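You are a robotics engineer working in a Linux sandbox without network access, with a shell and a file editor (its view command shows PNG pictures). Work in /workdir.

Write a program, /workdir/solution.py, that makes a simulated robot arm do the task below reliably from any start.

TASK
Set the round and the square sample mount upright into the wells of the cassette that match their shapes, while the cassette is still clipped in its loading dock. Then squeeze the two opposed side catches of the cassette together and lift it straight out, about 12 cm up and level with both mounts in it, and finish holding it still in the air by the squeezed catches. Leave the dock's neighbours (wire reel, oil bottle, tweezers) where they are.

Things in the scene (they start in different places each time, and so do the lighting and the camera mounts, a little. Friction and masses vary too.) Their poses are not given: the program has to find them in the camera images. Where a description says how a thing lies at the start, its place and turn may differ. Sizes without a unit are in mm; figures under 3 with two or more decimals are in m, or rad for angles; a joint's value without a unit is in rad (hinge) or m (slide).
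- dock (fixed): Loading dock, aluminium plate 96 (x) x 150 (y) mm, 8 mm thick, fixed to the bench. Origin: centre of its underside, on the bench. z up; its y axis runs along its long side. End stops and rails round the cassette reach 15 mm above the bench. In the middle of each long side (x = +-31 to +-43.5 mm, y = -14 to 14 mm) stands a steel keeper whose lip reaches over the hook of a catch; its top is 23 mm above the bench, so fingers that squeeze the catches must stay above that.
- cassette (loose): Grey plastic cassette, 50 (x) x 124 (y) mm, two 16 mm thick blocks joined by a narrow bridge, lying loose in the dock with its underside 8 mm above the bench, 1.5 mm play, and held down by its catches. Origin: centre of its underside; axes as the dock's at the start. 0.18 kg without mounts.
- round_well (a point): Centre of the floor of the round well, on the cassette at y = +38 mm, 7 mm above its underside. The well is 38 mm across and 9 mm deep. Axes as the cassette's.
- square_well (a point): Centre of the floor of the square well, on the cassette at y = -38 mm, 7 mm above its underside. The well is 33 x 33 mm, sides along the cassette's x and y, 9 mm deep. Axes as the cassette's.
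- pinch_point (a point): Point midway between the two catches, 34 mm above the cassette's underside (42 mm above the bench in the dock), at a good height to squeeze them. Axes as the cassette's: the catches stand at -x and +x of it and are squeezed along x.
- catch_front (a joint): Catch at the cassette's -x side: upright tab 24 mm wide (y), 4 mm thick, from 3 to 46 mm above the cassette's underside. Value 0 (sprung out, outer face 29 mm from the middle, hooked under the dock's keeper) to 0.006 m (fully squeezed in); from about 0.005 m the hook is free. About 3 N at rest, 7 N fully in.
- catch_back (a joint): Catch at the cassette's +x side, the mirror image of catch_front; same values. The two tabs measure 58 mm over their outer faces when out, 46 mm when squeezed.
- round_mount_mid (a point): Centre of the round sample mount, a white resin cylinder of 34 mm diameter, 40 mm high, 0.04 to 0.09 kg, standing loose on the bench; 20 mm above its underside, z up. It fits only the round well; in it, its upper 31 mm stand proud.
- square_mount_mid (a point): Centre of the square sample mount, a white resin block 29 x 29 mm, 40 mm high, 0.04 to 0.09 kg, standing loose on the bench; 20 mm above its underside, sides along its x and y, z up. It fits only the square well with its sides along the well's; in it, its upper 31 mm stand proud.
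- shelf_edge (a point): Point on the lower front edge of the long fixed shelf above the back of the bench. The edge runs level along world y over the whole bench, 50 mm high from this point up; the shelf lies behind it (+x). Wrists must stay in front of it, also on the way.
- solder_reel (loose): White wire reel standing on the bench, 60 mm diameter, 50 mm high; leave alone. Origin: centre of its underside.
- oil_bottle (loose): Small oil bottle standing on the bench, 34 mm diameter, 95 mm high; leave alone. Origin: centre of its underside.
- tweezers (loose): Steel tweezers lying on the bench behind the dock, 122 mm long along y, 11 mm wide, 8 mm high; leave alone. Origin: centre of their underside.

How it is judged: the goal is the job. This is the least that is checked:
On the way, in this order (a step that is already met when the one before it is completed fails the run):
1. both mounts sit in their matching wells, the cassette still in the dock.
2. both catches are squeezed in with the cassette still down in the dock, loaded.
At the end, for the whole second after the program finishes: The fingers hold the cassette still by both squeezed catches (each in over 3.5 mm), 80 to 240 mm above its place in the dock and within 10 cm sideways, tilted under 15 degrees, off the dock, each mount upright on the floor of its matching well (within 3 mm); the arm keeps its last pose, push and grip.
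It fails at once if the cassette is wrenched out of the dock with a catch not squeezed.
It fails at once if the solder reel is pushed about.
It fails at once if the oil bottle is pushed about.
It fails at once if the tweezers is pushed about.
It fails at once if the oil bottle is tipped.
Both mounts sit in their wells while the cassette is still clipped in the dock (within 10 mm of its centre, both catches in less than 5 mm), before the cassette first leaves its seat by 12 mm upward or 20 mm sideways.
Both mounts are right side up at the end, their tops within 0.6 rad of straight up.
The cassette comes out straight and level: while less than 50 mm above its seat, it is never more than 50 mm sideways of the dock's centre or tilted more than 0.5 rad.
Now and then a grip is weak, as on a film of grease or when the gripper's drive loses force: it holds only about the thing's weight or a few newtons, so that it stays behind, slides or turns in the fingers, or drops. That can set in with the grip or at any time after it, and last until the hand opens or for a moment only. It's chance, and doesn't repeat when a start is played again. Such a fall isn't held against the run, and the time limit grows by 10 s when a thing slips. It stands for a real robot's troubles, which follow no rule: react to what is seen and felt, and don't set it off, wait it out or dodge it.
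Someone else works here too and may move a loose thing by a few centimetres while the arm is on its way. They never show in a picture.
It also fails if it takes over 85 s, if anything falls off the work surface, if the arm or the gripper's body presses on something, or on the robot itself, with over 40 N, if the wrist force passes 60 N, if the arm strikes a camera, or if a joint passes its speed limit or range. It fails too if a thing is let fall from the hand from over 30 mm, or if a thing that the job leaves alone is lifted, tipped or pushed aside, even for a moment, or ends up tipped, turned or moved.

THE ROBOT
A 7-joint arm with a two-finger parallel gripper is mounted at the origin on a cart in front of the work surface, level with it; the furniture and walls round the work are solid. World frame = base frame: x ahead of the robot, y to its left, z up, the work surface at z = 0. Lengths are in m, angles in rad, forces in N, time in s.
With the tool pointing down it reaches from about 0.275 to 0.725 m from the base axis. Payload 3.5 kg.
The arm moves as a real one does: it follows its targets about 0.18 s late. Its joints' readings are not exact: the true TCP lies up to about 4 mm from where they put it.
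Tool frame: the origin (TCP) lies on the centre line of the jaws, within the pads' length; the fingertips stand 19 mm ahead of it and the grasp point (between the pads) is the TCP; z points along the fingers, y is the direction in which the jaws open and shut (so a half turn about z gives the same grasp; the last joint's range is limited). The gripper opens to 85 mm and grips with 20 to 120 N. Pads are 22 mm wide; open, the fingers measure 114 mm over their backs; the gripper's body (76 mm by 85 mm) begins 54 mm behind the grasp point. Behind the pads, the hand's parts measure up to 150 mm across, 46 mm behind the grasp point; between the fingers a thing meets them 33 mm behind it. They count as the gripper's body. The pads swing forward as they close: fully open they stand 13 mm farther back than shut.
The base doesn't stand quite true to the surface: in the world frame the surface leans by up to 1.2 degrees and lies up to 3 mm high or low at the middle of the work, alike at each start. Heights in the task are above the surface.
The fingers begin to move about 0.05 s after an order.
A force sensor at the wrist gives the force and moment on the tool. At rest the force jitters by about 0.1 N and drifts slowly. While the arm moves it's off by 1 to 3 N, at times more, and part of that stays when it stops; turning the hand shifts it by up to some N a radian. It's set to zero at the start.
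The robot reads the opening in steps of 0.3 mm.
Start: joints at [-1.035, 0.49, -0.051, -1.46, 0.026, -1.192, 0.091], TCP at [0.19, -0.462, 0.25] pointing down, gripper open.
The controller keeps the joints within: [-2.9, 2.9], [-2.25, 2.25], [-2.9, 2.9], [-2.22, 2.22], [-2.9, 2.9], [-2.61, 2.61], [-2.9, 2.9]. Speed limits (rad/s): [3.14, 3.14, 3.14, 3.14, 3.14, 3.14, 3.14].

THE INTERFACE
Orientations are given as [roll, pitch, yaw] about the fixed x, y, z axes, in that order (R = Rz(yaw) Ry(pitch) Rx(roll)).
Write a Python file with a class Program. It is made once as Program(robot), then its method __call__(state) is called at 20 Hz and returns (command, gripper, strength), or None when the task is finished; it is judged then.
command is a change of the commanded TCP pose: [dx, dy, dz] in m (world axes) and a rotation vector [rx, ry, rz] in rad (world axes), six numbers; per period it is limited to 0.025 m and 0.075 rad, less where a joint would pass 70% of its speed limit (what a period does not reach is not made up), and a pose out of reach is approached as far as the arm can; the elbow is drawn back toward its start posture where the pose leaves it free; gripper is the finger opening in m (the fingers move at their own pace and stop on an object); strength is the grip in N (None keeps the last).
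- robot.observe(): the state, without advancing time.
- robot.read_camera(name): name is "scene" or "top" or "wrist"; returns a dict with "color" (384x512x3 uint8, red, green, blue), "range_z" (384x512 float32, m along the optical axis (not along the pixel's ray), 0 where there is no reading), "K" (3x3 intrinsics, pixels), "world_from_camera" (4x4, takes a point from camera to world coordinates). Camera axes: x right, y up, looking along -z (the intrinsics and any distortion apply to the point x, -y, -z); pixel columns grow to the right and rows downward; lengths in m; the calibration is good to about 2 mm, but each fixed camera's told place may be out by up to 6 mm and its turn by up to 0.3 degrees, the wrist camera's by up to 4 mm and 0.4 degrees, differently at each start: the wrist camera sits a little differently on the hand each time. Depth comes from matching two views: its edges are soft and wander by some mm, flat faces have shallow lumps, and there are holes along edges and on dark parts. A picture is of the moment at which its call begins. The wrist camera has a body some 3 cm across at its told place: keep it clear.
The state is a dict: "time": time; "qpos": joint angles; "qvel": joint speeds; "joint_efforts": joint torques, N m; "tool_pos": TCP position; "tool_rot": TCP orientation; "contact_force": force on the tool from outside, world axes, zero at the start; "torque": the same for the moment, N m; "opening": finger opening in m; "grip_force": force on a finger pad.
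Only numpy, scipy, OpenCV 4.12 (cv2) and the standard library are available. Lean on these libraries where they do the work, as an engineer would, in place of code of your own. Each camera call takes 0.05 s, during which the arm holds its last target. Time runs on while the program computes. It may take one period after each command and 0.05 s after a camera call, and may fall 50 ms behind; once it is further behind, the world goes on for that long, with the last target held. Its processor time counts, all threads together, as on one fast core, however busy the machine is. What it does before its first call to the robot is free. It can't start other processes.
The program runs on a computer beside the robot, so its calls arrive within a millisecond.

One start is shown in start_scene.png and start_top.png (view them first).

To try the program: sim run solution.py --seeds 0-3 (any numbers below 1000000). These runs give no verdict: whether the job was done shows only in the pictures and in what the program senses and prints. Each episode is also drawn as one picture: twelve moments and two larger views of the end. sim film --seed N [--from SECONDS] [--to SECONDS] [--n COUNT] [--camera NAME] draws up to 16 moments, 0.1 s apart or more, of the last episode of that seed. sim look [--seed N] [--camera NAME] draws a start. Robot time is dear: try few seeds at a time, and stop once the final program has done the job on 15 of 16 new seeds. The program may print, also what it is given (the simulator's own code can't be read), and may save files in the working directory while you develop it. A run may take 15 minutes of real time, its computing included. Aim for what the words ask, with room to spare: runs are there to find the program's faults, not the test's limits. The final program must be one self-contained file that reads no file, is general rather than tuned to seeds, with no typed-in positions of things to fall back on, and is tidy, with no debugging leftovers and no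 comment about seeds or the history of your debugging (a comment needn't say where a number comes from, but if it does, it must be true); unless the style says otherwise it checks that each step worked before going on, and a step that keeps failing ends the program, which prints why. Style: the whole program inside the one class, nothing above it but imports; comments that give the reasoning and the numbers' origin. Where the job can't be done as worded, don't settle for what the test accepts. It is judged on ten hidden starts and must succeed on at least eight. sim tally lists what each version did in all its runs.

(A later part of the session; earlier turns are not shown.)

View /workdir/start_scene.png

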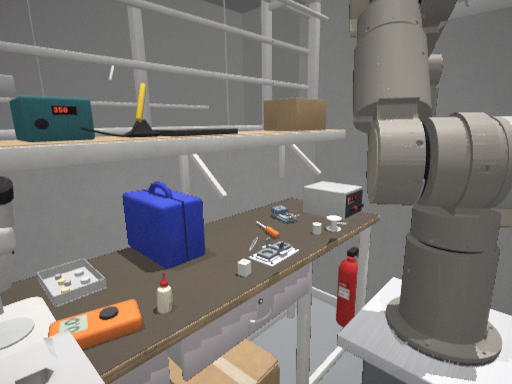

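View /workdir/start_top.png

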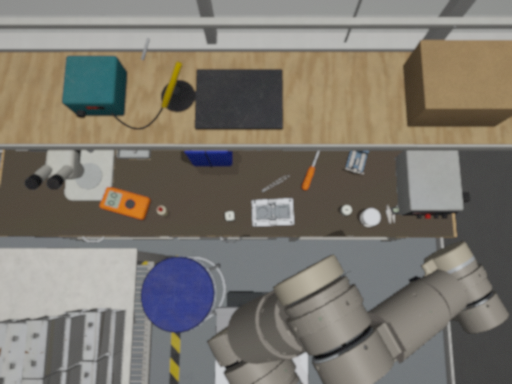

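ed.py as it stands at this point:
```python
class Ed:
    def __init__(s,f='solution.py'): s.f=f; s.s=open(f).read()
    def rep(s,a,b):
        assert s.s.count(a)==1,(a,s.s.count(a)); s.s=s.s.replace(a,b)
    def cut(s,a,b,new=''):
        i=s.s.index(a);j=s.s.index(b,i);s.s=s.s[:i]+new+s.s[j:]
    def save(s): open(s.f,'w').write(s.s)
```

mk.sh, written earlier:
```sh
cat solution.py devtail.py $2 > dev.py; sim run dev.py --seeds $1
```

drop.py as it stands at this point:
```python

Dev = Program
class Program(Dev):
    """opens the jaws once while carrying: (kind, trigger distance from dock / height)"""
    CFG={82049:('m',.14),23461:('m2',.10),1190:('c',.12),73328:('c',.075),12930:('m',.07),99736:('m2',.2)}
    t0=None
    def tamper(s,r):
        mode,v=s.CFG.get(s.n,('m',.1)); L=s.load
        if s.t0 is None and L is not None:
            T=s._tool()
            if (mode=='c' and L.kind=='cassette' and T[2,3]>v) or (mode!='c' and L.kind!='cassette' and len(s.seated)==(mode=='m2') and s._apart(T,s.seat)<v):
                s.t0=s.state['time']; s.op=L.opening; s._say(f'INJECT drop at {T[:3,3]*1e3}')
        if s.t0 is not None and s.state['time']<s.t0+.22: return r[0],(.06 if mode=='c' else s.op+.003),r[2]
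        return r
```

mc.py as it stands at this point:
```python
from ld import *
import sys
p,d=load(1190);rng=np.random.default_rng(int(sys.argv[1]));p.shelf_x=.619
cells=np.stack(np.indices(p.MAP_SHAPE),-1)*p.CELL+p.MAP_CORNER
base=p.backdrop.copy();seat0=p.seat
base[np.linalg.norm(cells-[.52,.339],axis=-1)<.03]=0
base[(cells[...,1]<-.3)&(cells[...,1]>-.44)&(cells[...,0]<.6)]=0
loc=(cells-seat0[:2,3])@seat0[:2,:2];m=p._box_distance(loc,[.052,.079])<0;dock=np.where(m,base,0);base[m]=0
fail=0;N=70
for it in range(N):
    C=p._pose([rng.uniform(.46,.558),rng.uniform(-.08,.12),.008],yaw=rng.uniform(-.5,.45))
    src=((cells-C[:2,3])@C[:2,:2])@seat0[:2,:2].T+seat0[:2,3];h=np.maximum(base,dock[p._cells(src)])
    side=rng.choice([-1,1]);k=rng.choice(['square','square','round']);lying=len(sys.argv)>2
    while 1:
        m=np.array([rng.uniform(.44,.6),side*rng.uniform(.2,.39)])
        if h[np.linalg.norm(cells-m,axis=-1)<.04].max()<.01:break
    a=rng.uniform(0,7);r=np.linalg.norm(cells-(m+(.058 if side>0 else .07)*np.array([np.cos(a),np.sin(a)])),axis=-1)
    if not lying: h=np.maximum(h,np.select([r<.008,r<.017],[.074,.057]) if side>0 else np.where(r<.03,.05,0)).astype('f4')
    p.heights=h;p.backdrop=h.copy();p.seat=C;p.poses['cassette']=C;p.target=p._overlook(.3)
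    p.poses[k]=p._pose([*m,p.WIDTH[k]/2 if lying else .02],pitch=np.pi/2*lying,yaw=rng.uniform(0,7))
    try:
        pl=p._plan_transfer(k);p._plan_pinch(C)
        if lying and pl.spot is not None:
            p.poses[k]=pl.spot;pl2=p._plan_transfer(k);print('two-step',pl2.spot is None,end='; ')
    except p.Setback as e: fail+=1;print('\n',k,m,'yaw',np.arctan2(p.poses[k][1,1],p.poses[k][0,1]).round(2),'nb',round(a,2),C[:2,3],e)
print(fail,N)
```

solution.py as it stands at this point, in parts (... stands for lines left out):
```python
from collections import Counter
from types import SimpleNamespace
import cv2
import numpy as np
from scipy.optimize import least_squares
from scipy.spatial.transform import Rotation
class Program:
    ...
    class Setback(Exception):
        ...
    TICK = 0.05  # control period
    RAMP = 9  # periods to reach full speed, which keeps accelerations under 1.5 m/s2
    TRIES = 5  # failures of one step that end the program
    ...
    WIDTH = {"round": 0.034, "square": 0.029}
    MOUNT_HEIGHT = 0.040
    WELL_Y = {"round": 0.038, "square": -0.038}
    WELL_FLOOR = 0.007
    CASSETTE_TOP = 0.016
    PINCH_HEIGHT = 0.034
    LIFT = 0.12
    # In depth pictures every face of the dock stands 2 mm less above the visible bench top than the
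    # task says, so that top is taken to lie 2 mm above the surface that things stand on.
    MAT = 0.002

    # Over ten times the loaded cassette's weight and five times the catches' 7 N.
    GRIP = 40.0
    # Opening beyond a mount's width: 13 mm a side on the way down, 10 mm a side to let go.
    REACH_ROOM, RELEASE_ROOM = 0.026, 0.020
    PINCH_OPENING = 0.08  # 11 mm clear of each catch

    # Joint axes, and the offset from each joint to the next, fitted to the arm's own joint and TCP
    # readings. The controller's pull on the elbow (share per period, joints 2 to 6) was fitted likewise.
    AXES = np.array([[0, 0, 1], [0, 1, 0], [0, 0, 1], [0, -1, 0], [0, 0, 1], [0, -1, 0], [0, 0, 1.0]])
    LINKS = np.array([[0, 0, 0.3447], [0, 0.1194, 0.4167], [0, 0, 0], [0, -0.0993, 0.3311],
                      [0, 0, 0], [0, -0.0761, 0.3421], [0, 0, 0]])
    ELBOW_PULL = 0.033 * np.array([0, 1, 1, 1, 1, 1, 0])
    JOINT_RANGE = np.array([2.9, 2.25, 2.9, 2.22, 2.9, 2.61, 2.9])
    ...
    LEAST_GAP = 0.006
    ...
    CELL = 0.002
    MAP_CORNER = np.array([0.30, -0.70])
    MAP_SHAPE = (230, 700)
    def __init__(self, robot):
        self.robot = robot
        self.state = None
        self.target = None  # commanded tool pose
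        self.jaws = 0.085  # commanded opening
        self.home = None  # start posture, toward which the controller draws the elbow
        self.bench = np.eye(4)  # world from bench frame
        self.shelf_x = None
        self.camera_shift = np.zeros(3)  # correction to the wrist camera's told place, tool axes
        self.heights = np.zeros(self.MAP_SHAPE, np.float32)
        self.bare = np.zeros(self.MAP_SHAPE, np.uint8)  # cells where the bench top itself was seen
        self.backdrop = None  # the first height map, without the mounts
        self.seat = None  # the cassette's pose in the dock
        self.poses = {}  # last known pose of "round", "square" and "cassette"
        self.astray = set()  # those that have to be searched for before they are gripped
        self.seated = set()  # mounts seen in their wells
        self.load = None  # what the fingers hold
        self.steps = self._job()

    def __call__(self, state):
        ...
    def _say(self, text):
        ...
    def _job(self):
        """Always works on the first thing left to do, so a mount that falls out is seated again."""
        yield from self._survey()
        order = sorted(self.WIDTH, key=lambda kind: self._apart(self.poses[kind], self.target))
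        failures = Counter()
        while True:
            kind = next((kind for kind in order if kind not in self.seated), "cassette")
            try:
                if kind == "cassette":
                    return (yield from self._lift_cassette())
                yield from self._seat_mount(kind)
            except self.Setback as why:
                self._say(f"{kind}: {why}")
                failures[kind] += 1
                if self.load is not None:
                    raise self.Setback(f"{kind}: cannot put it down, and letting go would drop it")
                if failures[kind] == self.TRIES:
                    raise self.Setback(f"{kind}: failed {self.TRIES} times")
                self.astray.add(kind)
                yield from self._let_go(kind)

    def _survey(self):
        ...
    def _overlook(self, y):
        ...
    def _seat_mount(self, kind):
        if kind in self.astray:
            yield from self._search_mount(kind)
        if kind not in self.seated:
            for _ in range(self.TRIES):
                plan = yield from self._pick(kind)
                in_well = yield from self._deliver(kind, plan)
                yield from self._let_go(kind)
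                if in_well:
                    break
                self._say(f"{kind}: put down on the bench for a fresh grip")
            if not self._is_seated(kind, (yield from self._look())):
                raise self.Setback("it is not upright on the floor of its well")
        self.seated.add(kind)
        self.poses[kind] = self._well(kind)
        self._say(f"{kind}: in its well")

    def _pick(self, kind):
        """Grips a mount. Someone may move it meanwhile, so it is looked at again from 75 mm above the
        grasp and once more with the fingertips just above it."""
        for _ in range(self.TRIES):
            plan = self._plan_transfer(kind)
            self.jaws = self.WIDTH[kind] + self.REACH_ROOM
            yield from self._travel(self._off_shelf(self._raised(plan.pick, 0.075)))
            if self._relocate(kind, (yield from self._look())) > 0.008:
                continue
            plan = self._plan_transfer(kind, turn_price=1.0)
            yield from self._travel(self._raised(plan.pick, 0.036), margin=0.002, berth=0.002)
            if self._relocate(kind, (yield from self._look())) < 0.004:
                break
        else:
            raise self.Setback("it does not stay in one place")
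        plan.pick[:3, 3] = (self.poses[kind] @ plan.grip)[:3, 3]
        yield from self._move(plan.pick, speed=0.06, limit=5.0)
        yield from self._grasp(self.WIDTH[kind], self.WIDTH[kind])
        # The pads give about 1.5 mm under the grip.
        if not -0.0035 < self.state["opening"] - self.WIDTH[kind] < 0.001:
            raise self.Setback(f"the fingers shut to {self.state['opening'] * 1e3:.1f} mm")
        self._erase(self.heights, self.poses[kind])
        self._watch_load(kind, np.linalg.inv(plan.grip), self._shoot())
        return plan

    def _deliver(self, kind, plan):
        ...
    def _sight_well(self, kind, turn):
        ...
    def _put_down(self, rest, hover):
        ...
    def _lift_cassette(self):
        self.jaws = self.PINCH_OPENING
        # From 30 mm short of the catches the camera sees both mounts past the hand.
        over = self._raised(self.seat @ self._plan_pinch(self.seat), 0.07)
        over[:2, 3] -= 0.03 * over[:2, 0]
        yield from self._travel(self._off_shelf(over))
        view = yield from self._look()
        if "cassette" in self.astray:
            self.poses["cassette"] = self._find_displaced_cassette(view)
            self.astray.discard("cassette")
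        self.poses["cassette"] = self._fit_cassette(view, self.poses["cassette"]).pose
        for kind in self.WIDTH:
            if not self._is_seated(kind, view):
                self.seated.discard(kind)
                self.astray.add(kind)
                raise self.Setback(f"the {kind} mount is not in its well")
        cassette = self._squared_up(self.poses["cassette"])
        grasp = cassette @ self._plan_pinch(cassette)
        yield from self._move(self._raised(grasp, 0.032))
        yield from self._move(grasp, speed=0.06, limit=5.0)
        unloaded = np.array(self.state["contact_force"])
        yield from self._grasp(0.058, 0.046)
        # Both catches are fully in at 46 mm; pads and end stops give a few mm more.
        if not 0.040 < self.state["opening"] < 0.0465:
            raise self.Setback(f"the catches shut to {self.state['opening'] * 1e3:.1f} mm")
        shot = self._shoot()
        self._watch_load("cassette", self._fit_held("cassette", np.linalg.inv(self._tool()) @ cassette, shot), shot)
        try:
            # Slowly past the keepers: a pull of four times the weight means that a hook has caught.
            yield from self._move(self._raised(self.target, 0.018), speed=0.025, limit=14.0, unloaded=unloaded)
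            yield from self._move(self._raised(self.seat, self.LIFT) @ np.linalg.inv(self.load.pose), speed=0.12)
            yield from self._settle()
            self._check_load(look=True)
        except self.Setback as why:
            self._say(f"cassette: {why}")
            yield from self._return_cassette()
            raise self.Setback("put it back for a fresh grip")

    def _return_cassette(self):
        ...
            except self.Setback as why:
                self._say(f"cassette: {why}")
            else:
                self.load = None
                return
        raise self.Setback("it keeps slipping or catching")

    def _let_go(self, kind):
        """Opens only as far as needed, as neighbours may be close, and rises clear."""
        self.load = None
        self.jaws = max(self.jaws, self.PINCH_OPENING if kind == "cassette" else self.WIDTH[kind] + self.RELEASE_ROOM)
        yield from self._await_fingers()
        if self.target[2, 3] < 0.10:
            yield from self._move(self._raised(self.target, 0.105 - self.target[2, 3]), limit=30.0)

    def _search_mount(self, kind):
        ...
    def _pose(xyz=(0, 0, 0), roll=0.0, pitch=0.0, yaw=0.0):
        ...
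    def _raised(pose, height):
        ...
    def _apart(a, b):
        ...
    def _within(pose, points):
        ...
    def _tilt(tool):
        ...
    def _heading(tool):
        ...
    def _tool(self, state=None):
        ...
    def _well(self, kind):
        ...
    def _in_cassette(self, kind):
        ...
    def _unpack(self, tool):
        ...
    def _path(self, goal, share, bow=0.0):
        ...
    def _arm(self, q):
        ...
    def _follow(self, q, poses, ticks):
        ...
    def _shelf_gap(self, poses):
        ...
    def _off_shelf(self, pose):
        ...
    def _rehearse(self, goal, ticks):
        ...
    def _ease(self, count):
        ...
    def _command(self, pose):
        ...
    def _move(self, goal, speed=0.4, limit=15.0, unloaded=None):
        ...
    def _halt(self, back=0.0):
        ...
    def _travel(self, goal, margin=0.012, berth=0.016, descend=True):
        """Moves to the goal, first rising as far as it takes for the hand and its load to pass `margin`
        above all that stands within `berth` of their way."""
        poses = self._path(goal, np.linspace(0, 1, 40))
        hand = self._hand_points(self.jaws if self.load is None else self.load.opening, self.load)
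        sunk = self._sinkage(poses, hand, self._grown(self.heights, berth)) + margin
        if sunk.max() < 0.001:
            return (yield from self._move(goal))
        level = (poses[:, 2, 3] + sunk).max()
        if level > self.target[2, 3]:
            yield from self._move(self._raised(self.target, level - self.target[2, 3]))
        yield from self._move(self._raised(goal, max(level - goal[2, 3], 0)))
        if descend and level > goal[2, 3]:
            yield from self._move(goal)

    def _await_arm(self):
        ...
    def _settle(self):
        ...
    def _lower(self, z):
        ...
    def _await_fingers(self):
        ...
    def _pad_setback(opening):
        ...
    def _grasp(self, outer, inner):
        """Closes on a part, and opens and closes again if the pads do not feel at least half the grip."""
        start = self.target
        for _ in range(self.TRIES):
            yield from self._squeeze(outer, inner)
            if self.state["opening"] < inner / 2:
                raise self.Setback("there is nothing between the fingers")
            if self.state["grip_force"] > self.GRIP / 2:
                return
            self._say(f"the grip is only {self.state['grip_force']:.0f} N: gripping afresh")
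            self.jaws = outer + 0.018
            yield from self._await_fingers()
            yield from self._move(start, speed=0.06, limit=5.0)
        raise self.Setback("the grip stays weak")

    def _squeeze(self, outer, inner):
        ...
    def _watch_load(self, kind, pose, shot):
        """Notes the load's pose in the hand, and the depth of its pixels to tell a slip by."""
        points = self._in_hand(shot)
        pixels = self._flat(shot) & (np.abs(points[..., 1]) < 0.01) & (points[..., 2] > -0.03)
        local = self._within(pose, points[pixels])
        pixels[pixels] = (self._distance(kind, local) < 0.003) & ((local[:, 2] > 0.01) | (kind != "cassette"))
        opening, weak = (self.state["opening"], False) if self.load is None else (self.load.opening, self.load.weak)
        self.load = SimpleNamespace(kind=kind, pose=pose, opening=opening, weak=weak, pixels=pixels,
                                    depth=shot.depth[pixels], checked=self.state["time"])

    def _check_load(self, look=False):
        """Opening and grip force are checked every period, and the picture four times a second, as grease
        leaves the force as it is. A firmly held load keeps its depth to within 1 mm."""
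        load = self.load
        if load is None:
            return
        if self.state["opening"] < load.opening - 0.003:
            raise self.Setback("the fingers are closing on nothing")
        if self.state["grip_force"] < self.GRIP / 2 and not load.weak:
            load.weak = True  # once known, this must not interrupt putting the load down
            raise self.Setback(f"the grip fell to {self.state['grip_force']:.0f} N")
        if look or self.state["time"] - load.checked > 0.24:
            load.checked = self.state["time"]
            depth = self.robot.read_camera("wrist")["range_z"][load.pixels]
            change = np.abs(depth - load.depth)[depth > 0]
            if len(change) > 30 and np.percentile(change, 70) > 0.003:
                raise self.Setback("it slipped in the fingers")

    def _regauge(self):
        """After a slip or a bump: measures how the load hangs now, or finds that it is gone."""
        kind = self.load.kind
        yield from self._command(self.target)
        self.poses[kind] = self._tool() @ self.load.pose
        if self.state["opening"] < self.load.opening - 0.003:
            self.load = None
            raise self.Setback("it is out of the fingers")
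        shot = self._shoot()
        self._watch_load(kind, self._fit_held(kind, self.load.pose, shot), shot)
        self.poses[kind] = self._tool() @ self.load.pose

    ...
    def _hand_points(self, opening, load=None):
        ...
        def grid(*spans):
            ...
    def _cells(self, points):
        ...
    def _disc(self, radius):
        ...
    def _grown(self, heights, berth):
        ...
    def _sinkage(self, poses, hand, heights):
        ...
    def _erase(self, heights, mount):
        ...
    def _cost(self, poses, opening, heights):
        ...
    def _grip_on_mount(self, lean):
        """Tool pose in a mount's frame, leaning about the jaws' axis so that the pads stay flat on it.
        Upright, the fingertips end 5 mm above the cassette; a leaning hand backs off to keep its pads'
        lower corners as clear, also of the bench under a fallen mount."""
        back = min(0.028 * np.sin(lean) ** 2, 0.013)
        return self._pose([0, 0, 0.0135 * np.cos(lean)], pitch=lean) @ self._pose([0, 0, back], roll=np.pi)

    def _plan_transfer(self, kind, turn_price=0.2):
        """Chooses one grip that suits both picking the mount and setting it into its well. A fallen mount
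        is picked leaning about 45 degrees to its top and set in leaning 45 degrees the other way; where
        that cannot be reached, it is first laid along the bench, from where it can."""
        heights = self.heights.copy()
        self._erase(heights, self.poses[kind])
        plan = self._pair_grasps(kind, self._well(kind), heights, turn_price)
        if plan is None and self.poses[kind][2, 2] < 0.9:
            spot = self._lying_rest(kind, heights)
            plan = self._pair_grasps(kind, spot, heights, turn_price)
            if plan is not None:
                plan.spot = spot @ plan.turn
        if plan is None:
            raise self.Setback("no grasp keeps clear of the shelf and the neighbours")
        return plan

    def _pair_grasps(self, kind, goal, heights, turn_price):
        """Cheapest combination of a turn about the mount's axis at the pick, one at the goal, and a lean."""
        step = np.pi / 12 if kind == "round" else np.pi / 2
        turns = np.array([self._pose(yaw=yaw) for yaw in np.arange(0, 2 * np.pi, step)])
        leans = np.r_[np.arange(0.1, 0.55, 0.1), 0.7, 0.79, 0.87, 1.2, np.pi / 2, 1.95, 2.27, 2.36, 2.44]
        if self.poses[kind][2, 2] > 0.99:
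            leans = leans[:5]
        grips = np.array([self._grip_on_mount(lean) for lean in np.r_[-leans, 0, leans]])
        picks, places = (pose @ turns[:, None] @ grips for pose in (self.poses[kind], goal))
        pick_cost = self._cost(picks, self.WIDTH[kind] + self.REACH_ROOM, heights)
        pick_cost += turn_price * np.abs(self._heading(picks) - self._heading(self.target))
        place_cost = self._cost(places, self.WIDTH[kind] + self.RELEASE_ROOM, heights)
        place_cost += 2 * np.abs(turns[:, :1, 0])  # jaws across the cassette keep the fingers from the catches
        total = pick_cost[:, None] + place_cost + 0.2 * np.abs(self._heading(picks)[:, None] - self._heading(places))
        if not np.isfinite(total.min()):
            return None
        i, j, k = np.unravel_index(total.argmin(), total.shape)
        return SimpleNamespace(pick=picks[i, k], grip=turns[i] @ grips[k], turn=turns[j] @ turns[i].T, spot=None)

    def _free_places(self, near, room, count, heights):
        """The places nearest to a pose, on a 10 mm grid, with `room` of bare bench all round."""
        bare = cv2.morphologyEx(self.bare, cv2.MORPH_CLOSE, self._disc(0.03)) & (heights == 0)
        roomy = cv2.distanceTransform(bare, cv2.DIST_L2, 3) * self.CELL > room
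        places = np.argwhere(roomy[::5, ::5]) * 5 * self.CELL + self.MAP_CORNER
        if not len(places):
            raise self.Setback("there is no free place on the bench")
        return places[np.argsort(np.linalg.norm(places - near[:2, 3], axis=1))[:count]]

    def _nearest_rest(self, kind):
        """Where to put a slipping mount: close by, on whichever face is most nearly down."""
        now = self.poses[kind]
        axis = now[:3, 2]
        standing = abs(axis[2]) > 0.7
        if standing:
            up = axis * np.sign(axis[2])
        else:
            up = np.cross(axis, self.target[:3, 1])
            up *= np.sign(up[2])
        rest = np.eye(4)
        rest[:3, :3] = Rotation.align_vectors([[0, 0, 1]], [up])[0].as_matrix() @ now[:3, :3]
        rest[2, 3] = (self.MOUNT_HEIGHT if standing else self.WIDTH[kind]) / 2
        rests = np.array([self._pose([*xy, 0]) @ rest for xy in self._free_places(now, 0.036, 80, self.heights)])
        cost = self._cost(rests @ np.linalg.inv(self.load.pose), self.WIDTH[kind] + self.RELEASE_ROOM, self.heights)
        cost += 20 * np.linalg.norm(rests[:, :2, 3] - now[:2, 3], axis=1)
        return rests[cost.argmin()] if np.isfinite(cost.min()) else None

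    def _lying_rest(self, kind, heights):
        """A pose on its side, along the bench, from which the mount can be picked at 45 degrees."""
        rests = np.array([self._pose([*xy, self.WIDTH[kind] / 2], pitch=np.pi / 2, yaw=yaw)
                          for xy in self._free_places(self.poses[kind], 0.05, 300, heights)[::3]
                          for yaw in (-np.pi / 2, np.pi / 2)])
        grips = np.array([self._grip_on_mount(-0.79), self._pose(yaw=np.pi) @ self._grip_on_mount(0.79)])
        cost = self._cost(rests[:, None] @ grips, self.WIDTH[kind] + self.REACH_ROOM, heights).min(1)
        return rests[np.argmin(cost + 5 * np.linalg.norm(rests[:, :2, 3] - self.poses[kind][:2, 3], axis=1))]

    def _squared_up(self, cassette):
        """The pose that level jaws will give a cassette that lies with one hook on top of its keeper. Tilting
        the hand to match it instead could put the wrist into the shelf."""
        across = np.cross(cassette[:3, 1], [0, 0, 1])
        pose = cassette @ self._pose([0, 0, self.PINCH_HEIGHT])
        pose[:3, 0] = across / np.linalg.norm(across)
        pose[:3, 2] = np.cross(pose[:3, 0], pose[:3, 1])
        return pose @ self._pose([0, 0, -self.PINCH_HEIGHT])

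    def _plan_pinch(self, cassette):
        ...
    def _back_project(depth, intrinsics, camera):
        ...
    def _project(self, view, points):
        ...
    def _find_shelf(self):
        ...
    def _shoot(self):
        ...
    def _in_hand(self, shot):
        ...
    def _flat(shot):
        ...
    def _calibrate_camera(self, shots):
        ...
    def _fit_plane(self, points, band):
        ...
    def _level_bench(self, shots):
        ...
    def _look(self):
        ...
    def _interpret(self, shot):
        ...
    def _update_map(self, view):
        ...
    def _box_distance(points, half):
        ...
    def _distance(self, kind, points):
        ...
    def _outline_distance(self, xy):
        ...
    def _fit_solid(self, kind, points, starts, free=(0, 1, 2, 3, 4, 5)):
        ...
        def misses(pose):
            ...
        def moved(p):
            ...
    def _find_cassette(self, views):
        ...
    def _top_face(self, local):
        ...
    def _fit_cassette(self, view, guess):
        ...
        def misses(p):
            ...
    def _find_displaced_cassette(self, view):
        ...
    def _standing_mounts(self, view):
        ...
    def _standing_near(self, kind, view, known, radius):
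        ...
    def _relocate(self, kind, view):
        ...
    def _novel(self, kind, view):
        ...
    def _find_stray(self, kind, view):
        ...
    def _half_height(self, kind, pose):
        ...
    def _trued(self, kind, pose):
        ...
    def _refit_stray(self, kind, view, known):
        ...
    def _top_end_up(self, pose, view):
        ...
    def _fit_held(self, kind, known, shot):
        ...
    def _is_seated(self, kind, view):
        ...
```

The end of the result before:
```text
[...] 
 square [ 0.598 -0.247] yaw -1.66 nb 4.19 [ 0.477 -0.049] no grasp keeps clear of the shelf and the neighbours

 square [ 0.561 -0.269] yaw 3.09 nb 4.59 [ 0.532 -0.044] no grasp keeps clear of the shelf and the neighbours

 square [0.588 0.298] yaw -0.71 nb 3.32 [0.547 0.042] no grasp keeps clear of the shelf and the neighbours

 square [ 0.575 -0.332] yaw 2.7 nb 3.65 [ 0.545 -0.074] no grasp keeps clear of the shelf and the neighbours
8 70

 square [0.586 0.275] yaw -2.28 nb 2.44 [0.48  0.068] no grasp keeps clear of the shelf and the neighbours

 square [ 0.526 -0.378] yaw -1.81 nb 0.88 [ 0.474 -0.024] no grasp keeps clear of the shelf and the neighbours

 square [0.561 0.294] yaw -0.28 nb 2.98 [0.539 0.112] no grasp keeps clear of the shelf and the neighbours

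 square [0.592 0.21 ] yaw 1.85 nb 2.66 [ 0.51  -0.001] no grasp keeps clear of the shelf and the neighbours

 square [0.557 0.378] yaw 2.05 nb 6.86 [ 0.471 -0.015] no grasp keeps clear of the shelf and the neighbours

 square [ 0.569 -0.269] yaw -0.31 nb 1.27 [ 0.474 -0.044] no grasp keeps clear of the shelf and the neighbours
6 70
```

```bash
cd /workdir; python3 - <<'E'
from ed import Ed
e=Ed()
e.rep('''    # Opening beyond a mount's width: 13 mm a side on the way down, 10 mm a side to let go.
    REACH_ROOM, RELEASE_ROOM = 0.026, 0.020
''','''    # Opening beyond a mount's width: 13 mm a side, or 6 mm where a neighbour leaves no more room.
    ROOMS = (0.026, 0.012)
''')
e.rep('''        self.jaws = 0.085  # commanded opening
''','''        self.jaws = 0.085  # commanded opening
        self.gape = 0.085  # opening with which the present part is approached and let go
''')
e.rep("self.jaws = self.WIDTH[kind] + self.REACH_ROOM","self.jaws = self.gape = plan.gape")
e.rep('''            plan = self._plan_transfer(kind, turn_price=1.0)
''','''            plan = self._plan_transfer(kind, turn_price=1.0)
            self.jaws = self.gape = plan.gape
''')
e.rep("self._grasp(self.WIDTH[kind], self.WIDTH[kind])","self._grasp(plan.span, self.WIDTH[kind])")
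e.rep('''if not -0.0035 < self.state["opening"] - self.WIDTH[kind] < 0.001:''','''if not self.WIDTH[kind] - 0.0035 < self.state["opening"] < plan.span + 0.001:''')
e.rep("self.jaws = self.PINCH_OPENING","self.jaws = self.gape = self.PINCH_OPENING")
e.cut("    def _let_go","        yield from self._await_fingers()",'''    def _let_go(self):
        """Opens no wider than was planned for, as neighbours may be close, and rises clear."""
        self.load = None
        self.jaws = self.gape
''')
e.s=e.s.replace("self._let_go(kind)","self._let_go()")
e.rep("self.jaws = outer + 0.018","self.jaws = self.gape")
e.rep("self.WIDTH[kind] + self.RELEASE_ROOM, self.heights)","self.gape, self.heights)")
e.cut("    def _plan_transfer","    def _free_places",'''    def _plan_transfer(self, kind, turn_price=0.2):
        """Chooses one grip that suits both picking the mount and setting it into its well. A fallen mount
        is picked leaning about 45 degrees to its top and set in leaning 45 degrees the other way. Where
        there is no such grip, the plan takes the mount to a `spot` on the bench from which there is."""
        heights = self.heights.copy()
        self._erase(heights, self.poses[kind])
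        for direct in (True, False):
            goal = self._well(kind) if direct else self._halfway_rest(kind, heights)
            # Just to shift it, a standing square mount may be taken by its corners.
            skewed = kind == "square" and not direct and goal[2, 2] > 0.9
            span = self.WIDTH[kind] * (np.sqrt(2) if skewed else 1)
            step = np.pi / 12 if kind == "round" or skewed else np.pi / 2
            for room in self.ROOMS:
                plan = self._pair_grasps(self.poses[kind], goal, step, span + room, heights, turn_price)
                if plan is not None:
                    plan.span, plan.gape, plan.spot = span, span + room, None if direct else goal @ plan.turn
                    return plan
        raise self.Setback("no grasp keeps clear of the shelf and the neighbours")

    def _pair_grasps(self, mount, goal, step, gape, heights, turn_price):
        """Cheapest combination of a turn about the mount's axis at the pick, one at the goal, and a lean."""
        turns = np.array([self._pose(yaw=yaw) for yaw in np.arange(0, 2 * np.pi, step)])
        leans = np.arange(0.1, 0.55, 0.1)
        if mount[2, 2] < 0.99:  # around 45, 90 and 135 degrees for a mount on its side or its head
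            leans = np.r_[leans, 0.7, 0.79, 0.87, 1.2, np.pi / 2, 1.95, 2.27, 2.36, 2.44]
        grips = np.array([self._grip_on_mount(lean) for lean in np.r_[-leans, 0, leans]])
        picks, places = (pose @ turns[:, None] @ grips for pose in (mount, goal))
        pick_cost = self._cost(picks, gape, heights) + turn_price * np.abs(self._heading(picks) - self._heading(self.target))
        # Jaws across the cassette keep the fingers away from the catches.
        place_cost = self._cost(places, gape, heights) + 2 * np.abs(turns[:, :1, 0])
        total = pick_cost[:, None] + place_cost + 0.2 * np.abs(self._heading(picks)[:, None] - self._heading(places))
        if not np.isfinite(total.min()):
            return None
        i, j, k = np.unravel_index(total.argmin(), total.shape)
        return SimpleNamespace(pick=picks[i, k], grip=turns[i] @ grips[k], turn=turns[j] @ turns[i].T)

''')
e.cut("    def _lying_rest","    def _squared_up",'''    def _halfway_rest(self, kind, heights):
        """A roomy place that is easy to pick from: standing if the mount stands now, otherwise on its side
        along the bench, where the hand can lean 45 degrees without nearing the shelf or the base."""
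        now = self.poses[kind]
        if now[2, 2] > 0.9:
            lean, lies = 0.0, [self._pose([0, 0, self.MOUNT_HEIGHT / 2])]
        else:
            lean, lies = 0.79, [self._pose([0, 0, self.WIDTH[kind] / 2], pitch=np.pi / 2, yaw=yaw)
                                for yaw in (-np.pi / 2, np.pi / 2)]
        rests = np.array([self._pose([*xy, 0]) @ lie for xy in self._free_places(now, 0.05, 300, heights)[::3]
                          for lie in lies])
        grips = np.array([self._grip_on_mount(-lean), self._pose(yaw=np.pi) @ self._grip_on_mount(lean)])
        cost = self._cost(rests[:, None] @ grips, self.WIDTH[kind] + self.ROOMS[0], heights).min(1)
        return rests[np.argmin(cost + 5 * np.linalg.norm(rests[:, :2, 3] - now[:2, 3], axis=1))]

''')
e.rep('''        opening, weak = (self.state["opening"], False) if self.load is None else (self.load.opening, self.load.weak)
        self.load = SimpleNamespace(kind=kind, pose=pose, opening=opening, weak=weak, pixels=pixels,
                                    depth=shot.depth[pixels], checked=self.state["time"])
''','''        self.load = SimpleNamespace(kind=kind, pose=pose, weak=self.load is not None and self.load.weak,
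                                    pixels=pixels, depth=shot.depth[pixels], checked=self.state["time"])

    def _load_is_gone(self):
        """Whether the fingers are some mm closer than the load lets them come."""
        return self.state["opening"] < self.WIDTH.get(self.load.kind, 0.044) - 0.0045
''')
e.rep('if self.state["opening"] < load.opening - 0.003:','if self._load_is_gone():')
e.rep('if self.state["opening"] < self.load.opening - 0.003:','if self._load_is_gone():')
e.rep("self.jaws if self.load is None else self.load.opening","self.jaws if self.load is None else self.state[\"opening\"]")
e.save()
E
sed -i 's/s.op=L.opening/s.op=s.state["opening"]/; s/(.06 if/(.056 if/' drop.py
sed -i 's/if lying and pl.spot/if pl.spot/' mc.py
export OMP_NUM_THREADS=1; for i in 1 2 3; do python3 mc.py $i > mc$i.txt & done; wait; cat mc?.txt; time bash mk.sh 6-9 drop.py
```

```text

 square [0.597 0.201] yaw 1.98 nb 2.56 [ 0.466 -0.07 ] no grasp keeps clear of the shelf and the neighbours
two-step True; 1 70
two-step True; two-step True; two-step True; two-step True; two-step True; 0 70
two-step True; two-step True; 
 square [0.592 0.21 ] yaw 1.85 nb 2.66 [ 0.51  -0.001] no grasp keeps clear of the shelf and the neighbours
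1 70
seed 6: ran (63.95 s, 1.15 s of it while the program computed)
  peaks (forces smoothed over 0.04 s; joint_speed as a share of its limit): {'wrist_N': 17.56, 'joint_speed': 0.41}
  printed:
    id 1190
     10.2 s    plan square [ 0.56  0.29  0.03 -0.05 -0.09 -0.48] gap [32.37] spot [0.   0.   1.   0.53 0.21 0.02] cpu 0.65
     18.2 s    put down short 0.2 off [0.57 0.03]
     19.2 s  square: put down on the bench for a fresh grip
     20.6 s    plan square [ 0.53  0.21  0.03  0.    0.   -2.1 ] gap [31.92] spot None cpu 0.10
     27.2 s    cassette [492.45 -41.49   8.28] yaw -7.1 miss 0.45 floor 0.4
     27.2 s    held [-0.33  0.   13.54] was [-0.  -0.  13.5] turned [0.   0.21 0.  ] cpu 0.02
     30.2 s    put down short -0.1 off [0.66 0.1 ]
     31.5 s  square: in its well
     32.7 s    plan round [ 0.52 -0.18  0.03  0.    0.   -1.97] gap [19.02] spot None cpu 0.24
     39.3 s    cassette [492.14 -42.21   8.27] yaw -6.4 miss 0.38 floor 0.3
     39.3 s    held [-0.41  0.   13.05] was [ 0.  -0.  13.5] turned [-0.    0.09  0.  ] cpu 0.02
     42.0 s    put down short -0.1 off [0.45 0.07]
     43.4 s  round: in its well
     44.1 s    cassette [492.41 -41.69   8.33] yaw -6.4 miss 0.41 floor 0.4
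     47.5 s    held [-0.16  0.   36.56] was [-0.4  -0.15 36.45] turned [0.   0.07 0.  ] cpu 0.06
     50.1 s  INJECT drop at [491.73 -41.85 123.29]
     50.2 s  cassette: the grip fell to 6 N
     50.2 s    held [-0.15  0.   34.08] was [-0.16  0.   36.56] turned [ 0.    0.06 -0.  ] cpu 0.10
     50.5 s  cassette: it slipped in the fingers
     50.6 s    held [-0.11  0.   36.93] was [-0.15  0.   34.08] turned [-0.   -0.02 -0.  ] cpu 0.06
     53.8 s    put down short 0.4 off [ 0.07 -0.2 ]
     53.8 s  cassette: put it back for a fresh grip
     55.6 s    cassette found [0. 0. 0.] [ 0.  0. -0.]
     55.6 s    cassette [490.61 -41.19   8.3 ] yaw -6.2 miss 0.37 floor 0.4
     59.1 s    held [-0.06  0.   36.35] was [-0.36  0.27 36.29] turned [-0.    0.13  0.  ] cpu 0.07
     62.6 s  done: holding the loaded cassette by its catches
    min gap 15.6 at 33.5 shelf 0.6215 shift [-0.48 -1.1   2.22] F 20 at 30.2 open 43.3 tcp z 164
seed 7: ran (55.28 s, 0.88 s of it while the program computed)
  peaks (forces smoothed over 0.04 s; joint_speed as a share of its limit): {'wrist_N': 18.53, 'joint_speed': 0.53}
  printed:
    id 73328
      9.9 s    plan round [ 0.55  0.2   0.03  0.09 -0.05  1.08] gap [29.5] spot None cpu 0.24
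     16.8 s    cassette [491.98  -7.93   8.15] yaw -13.4 miss 0.34 floor 0.3
     16.8 s    held [-1.58  0.   13.68] was [-1.34 -0.   13.64] turned [-0.   -0.37 -0.  ] cpu 0.03
     19.8 s    put down short -0.0 off [0.08 0.13]
     21.2 s  round: in its well
     24.3 s    plan square [ 0.55 -0.23  0.03  0.06 -0.19  0.29] gap [25.27] spot None cpu 0.11
     30.6 s    cassette [491.42  -6.82   7.94] yaw -13.9 miss 0.36 floor 0.0
     30.6 s    held [-1.9   0.   13.93] was [-2.63 -0.   14.07] turned [ 0.   -0.09  0.  ] cpu 0.04
     33.4 s    put down short 0.0 off [0.17 0.27]
     34.9 s  square: in its well
     36.0 s    cassette [491.46  -7.88   8.35] yaw -14.1 miss 0.38 floor 0.5
     39.5 s    held [ 1.01  0.   36.23] was [ 0.83  0.27 36.2 ] turned [-0.   -0.36 -0.  ] cpu 0.06
     41.6 s  INJECT drop at [491.1   -8.04  77.44]
     41.7 s  cassette: the grip fell to 6 N
     41.8 s    held [ 0.68  0.   33.71] was [ 1.01  0.   36.23] turned [ 0.   -0.04  0.  ] cpu 0.09
     42.0 s  cassette: it slipped in the fingers
     42.1 s    held [ 0.74  0.   36.66] was [ 0.68  0.   33.71] turned [-0.    0.11  0.  ] cpu 0.07
     45.0 s    put down short 0.2 off [ 0.07 -0.09]
     45.0 s  cassette: put it back for a fresh grip
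     46.9 s    cassette found [0. 0. 0.] [ 0.  0. -0.]
     46.9 s    cassette [490.34  -8.42   8.33] yaw -14.4 miss 0.34 floor 0.5
     50.4 s    held [ 0.6   0.   36.19] was [ 0.26  0.05 36.12] turned [ 0.   -0.26 -0.  ] cpu 0.08
     53.8 s  done: holding the loaded cassette by its catches
    min gap 19.5 at 24.1 shelf 0.6237 shift [-0.62  1.35  0.43] F 21 at 33.5 open 43.3 tcp z 164
seed 8: ran (72.43 s, 1.57 s of it while the program computed)
  peaks (forces smoothed over 0.04 s; joint_speed as a share of its limit): {'wrist_N': 14.81, 'joint_speed': 0.42}; upsets: ['round_mount was moved 16 mm at 3.3 s']
  printed:
    id 12930
      9.9 s    plan square [ 0.57  0.23  0.04 -0.17 -0.1  -1.03] gap [31.15] spot None cpu 0.12
     15.0 s  INJECT drop at [528.28 179.16 101.23]
     15.1 s  square: the grip fell to 0 N
     15.2 s    held [-0.75  0.   11.73] was [-2.63 -0.   14.07] turned [-0.    0.29  0.  ] cpu 0.03
     15.4 s  square: the fingers are closing on nothing
     15.4 s  square: it is out of the fingers
     20.2 s    found at [593.38 191.21  15.08] axis [0.62 0.78 0.  ]
     23.4 s    plan square [ 0.59  0.18  0.03  0.32 -0.22 -2.22] gap [47.4] spot [ 0.   -1.    0.    0.46  0.25  0.01] cpu 0.65
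     34.2 s    put down short 1.0 off [ 0.08 -0.12]
     35.1 s  square: put down on the bench for a fresh grip
     37.7 s    plan square [ 0.46  0.23  0.02  0.87 -0.02  1.55] gap [27.56] spot None cpu 0.12
     45.2 s    cassette [498.49 127.38   9.56] yaw 15.5 miss 0.39 floor 1.7
     45.2 s    held [ 6.96  0.   19.51] was [ 6.65 -0.   19.52] turned [0.   0.07 0.  ] cpu 0.03
     48.0 s    put down short 0.5 off [-0.1  -0.75]
     49.3 s  square: in its well
     51.7 s    plan round [ 0.46 -0.21  0.03  0.   -0.    1.92] gap [57.15] spot None cpu 0.28
     58.4 s    cassette [497.39 126.59   8.57] yaw 14.9 miss 0.33 floor 0.6
     58.4 s    held [ 0.57  0.   13.55] was [-0.  -0.  13.5] turned [ 0.   -0.19  0.  ] cpu 0.03
     61.5 s    put down short 0.1 off [0.32 0.28]
     62.9 s  round: in its well
     64.0 s    cassette [497.62 126.89   8.61] yaw 15.6 miss 0.39 floor 0.6
     67.5 s    held [ 0.27  0.   36.18] was [ 0.86  0.07 36.34] turned [-0.   -0.19 -0.  ] cpu 0.06
     70.9 s  done: holding the loaded cassette by its catches
    min gap 28.3 at 41.8 shelf 0.6232 shift [0.8  1.51 0.13] F 16 at 67.2 open 43.3 tcp z 164
seed 9: ran (73.63 s, 1.83 s of it while the program computed)
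  peaks (forces smoothed over 0.04 s; joint_speed as a share of its limit): {'wrist_N': 27.05, 'joint_speed': 0.52}; upsets: ['round_mount was moved 22 mm at 21.1 s']
  printed:
    id 99736
      9.4 s    plan square [ 0.45  0.17  0.03 -0.07 -0.07 -0.8 ] gap [138.12] spot None cpu 0.13
     15.7 s    cassette [537.29  -7.93   8.39] yaw 14.2 miss 0.39 floor 0.4
     15.7 s    held [-0.94  0.   13.11] was [-1.34 -0.   13.64] turned [ 0.    0.22 -0.  ] cpu 0.03
     18.8 s    put down short 0.2 off [ 0.89 -0.65]
     20.1 s  square: in its well
     22.0 s  round: it is not where it was
     24.3 s    found at [ 504.57 -372.51   19.51] axis [0. 0. 1.]
     25.8 s    plan round [ 0.5  -0.37  0.03 -0.02 -0.1  -0.23] gap [29.26] spot None cpu 0.30
     31.5 s  INJECT drop at [ 510.66 -196.43  101.62]
     31.6 s  round: the grip fell to 0 N
     31.6 s    held [-3.13  0.   45.92] was [-1.34 -0.   13.64] turned [0.   1.25 0.  ] cpu 0.03
     31.9 s  round: the fingers are closing on nothing
     31.9 s  round: it is out of the fingers
     36.7 s    found at [ 471.47 -169.56   17.33] axis [-0.76 -0.65  0.  ]
     39.3 s    plan round [ 0.47 -0.17  0.03  0.   -0.    0.72] gap [55.39] spot [ 0.    1.    0.    0.47 -0.17  0.02] cpu 0.99
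     46.7 s    put down short 0.3 off [ 1.31 -0.1 ]
     47.7 s  round: put down on the bench for a fresh grip
     49.6 s    plan round [ 0.47 -0.15  0.03 -0.79  0.02 -1.59] gap [84.86] spot None cpu 0.40
     55.7 s  round: the grip fell to 8 N
     55.8 s    held [ 2.24  0.   23.14] was [ 6.75 -0.   19.69] turned [  0.   -11.86   0.  ] cpu 0.03
     59.4 s    cassette [538.33  -7.07   8.64] yaw 14.6 miss 0.38 floor 0.7
     59.4 s    held [ 2.48  0.   23.16] was [ 2.24  0.   23.14] turned [ 0.    0.11 -0.  ] cpu 0.03
     62.6 s    put down short 0.3 off [ 0.15 -0.39]
     63.9 s  round: in its well
     65.4 s    cassette [537.2   -7.65   8.1 ] yaw 14.3 miss 0.42 floor 0.1
     68.8 s    held [-0.33  0.   37.05] was [ 0.49 -0.48 37.37] turned [0.   0.12 0.  ] cpu 0.07
     72.3 s  done: holding the loaded cassette by its catches
    min gap 23.7 at 65.3 shelf 0.6187 shift [-0.26 -1.35  0.21] F 28 at 46.7 open 43.3 tcp z 164
seed 6 drawn, picture: /workdir/pics/film_53_6.png
seed 7 drawn, picture: /workdir/pics/film_53_7.png
seed 8 drawn, picture: /workdir/pics/film_53_8.png
seed 9 drawn, picture: /workdir/pics/film_53_9.png
4 run

real	5m12.895s
user	0m0.066s
sys	0m0.012s
```

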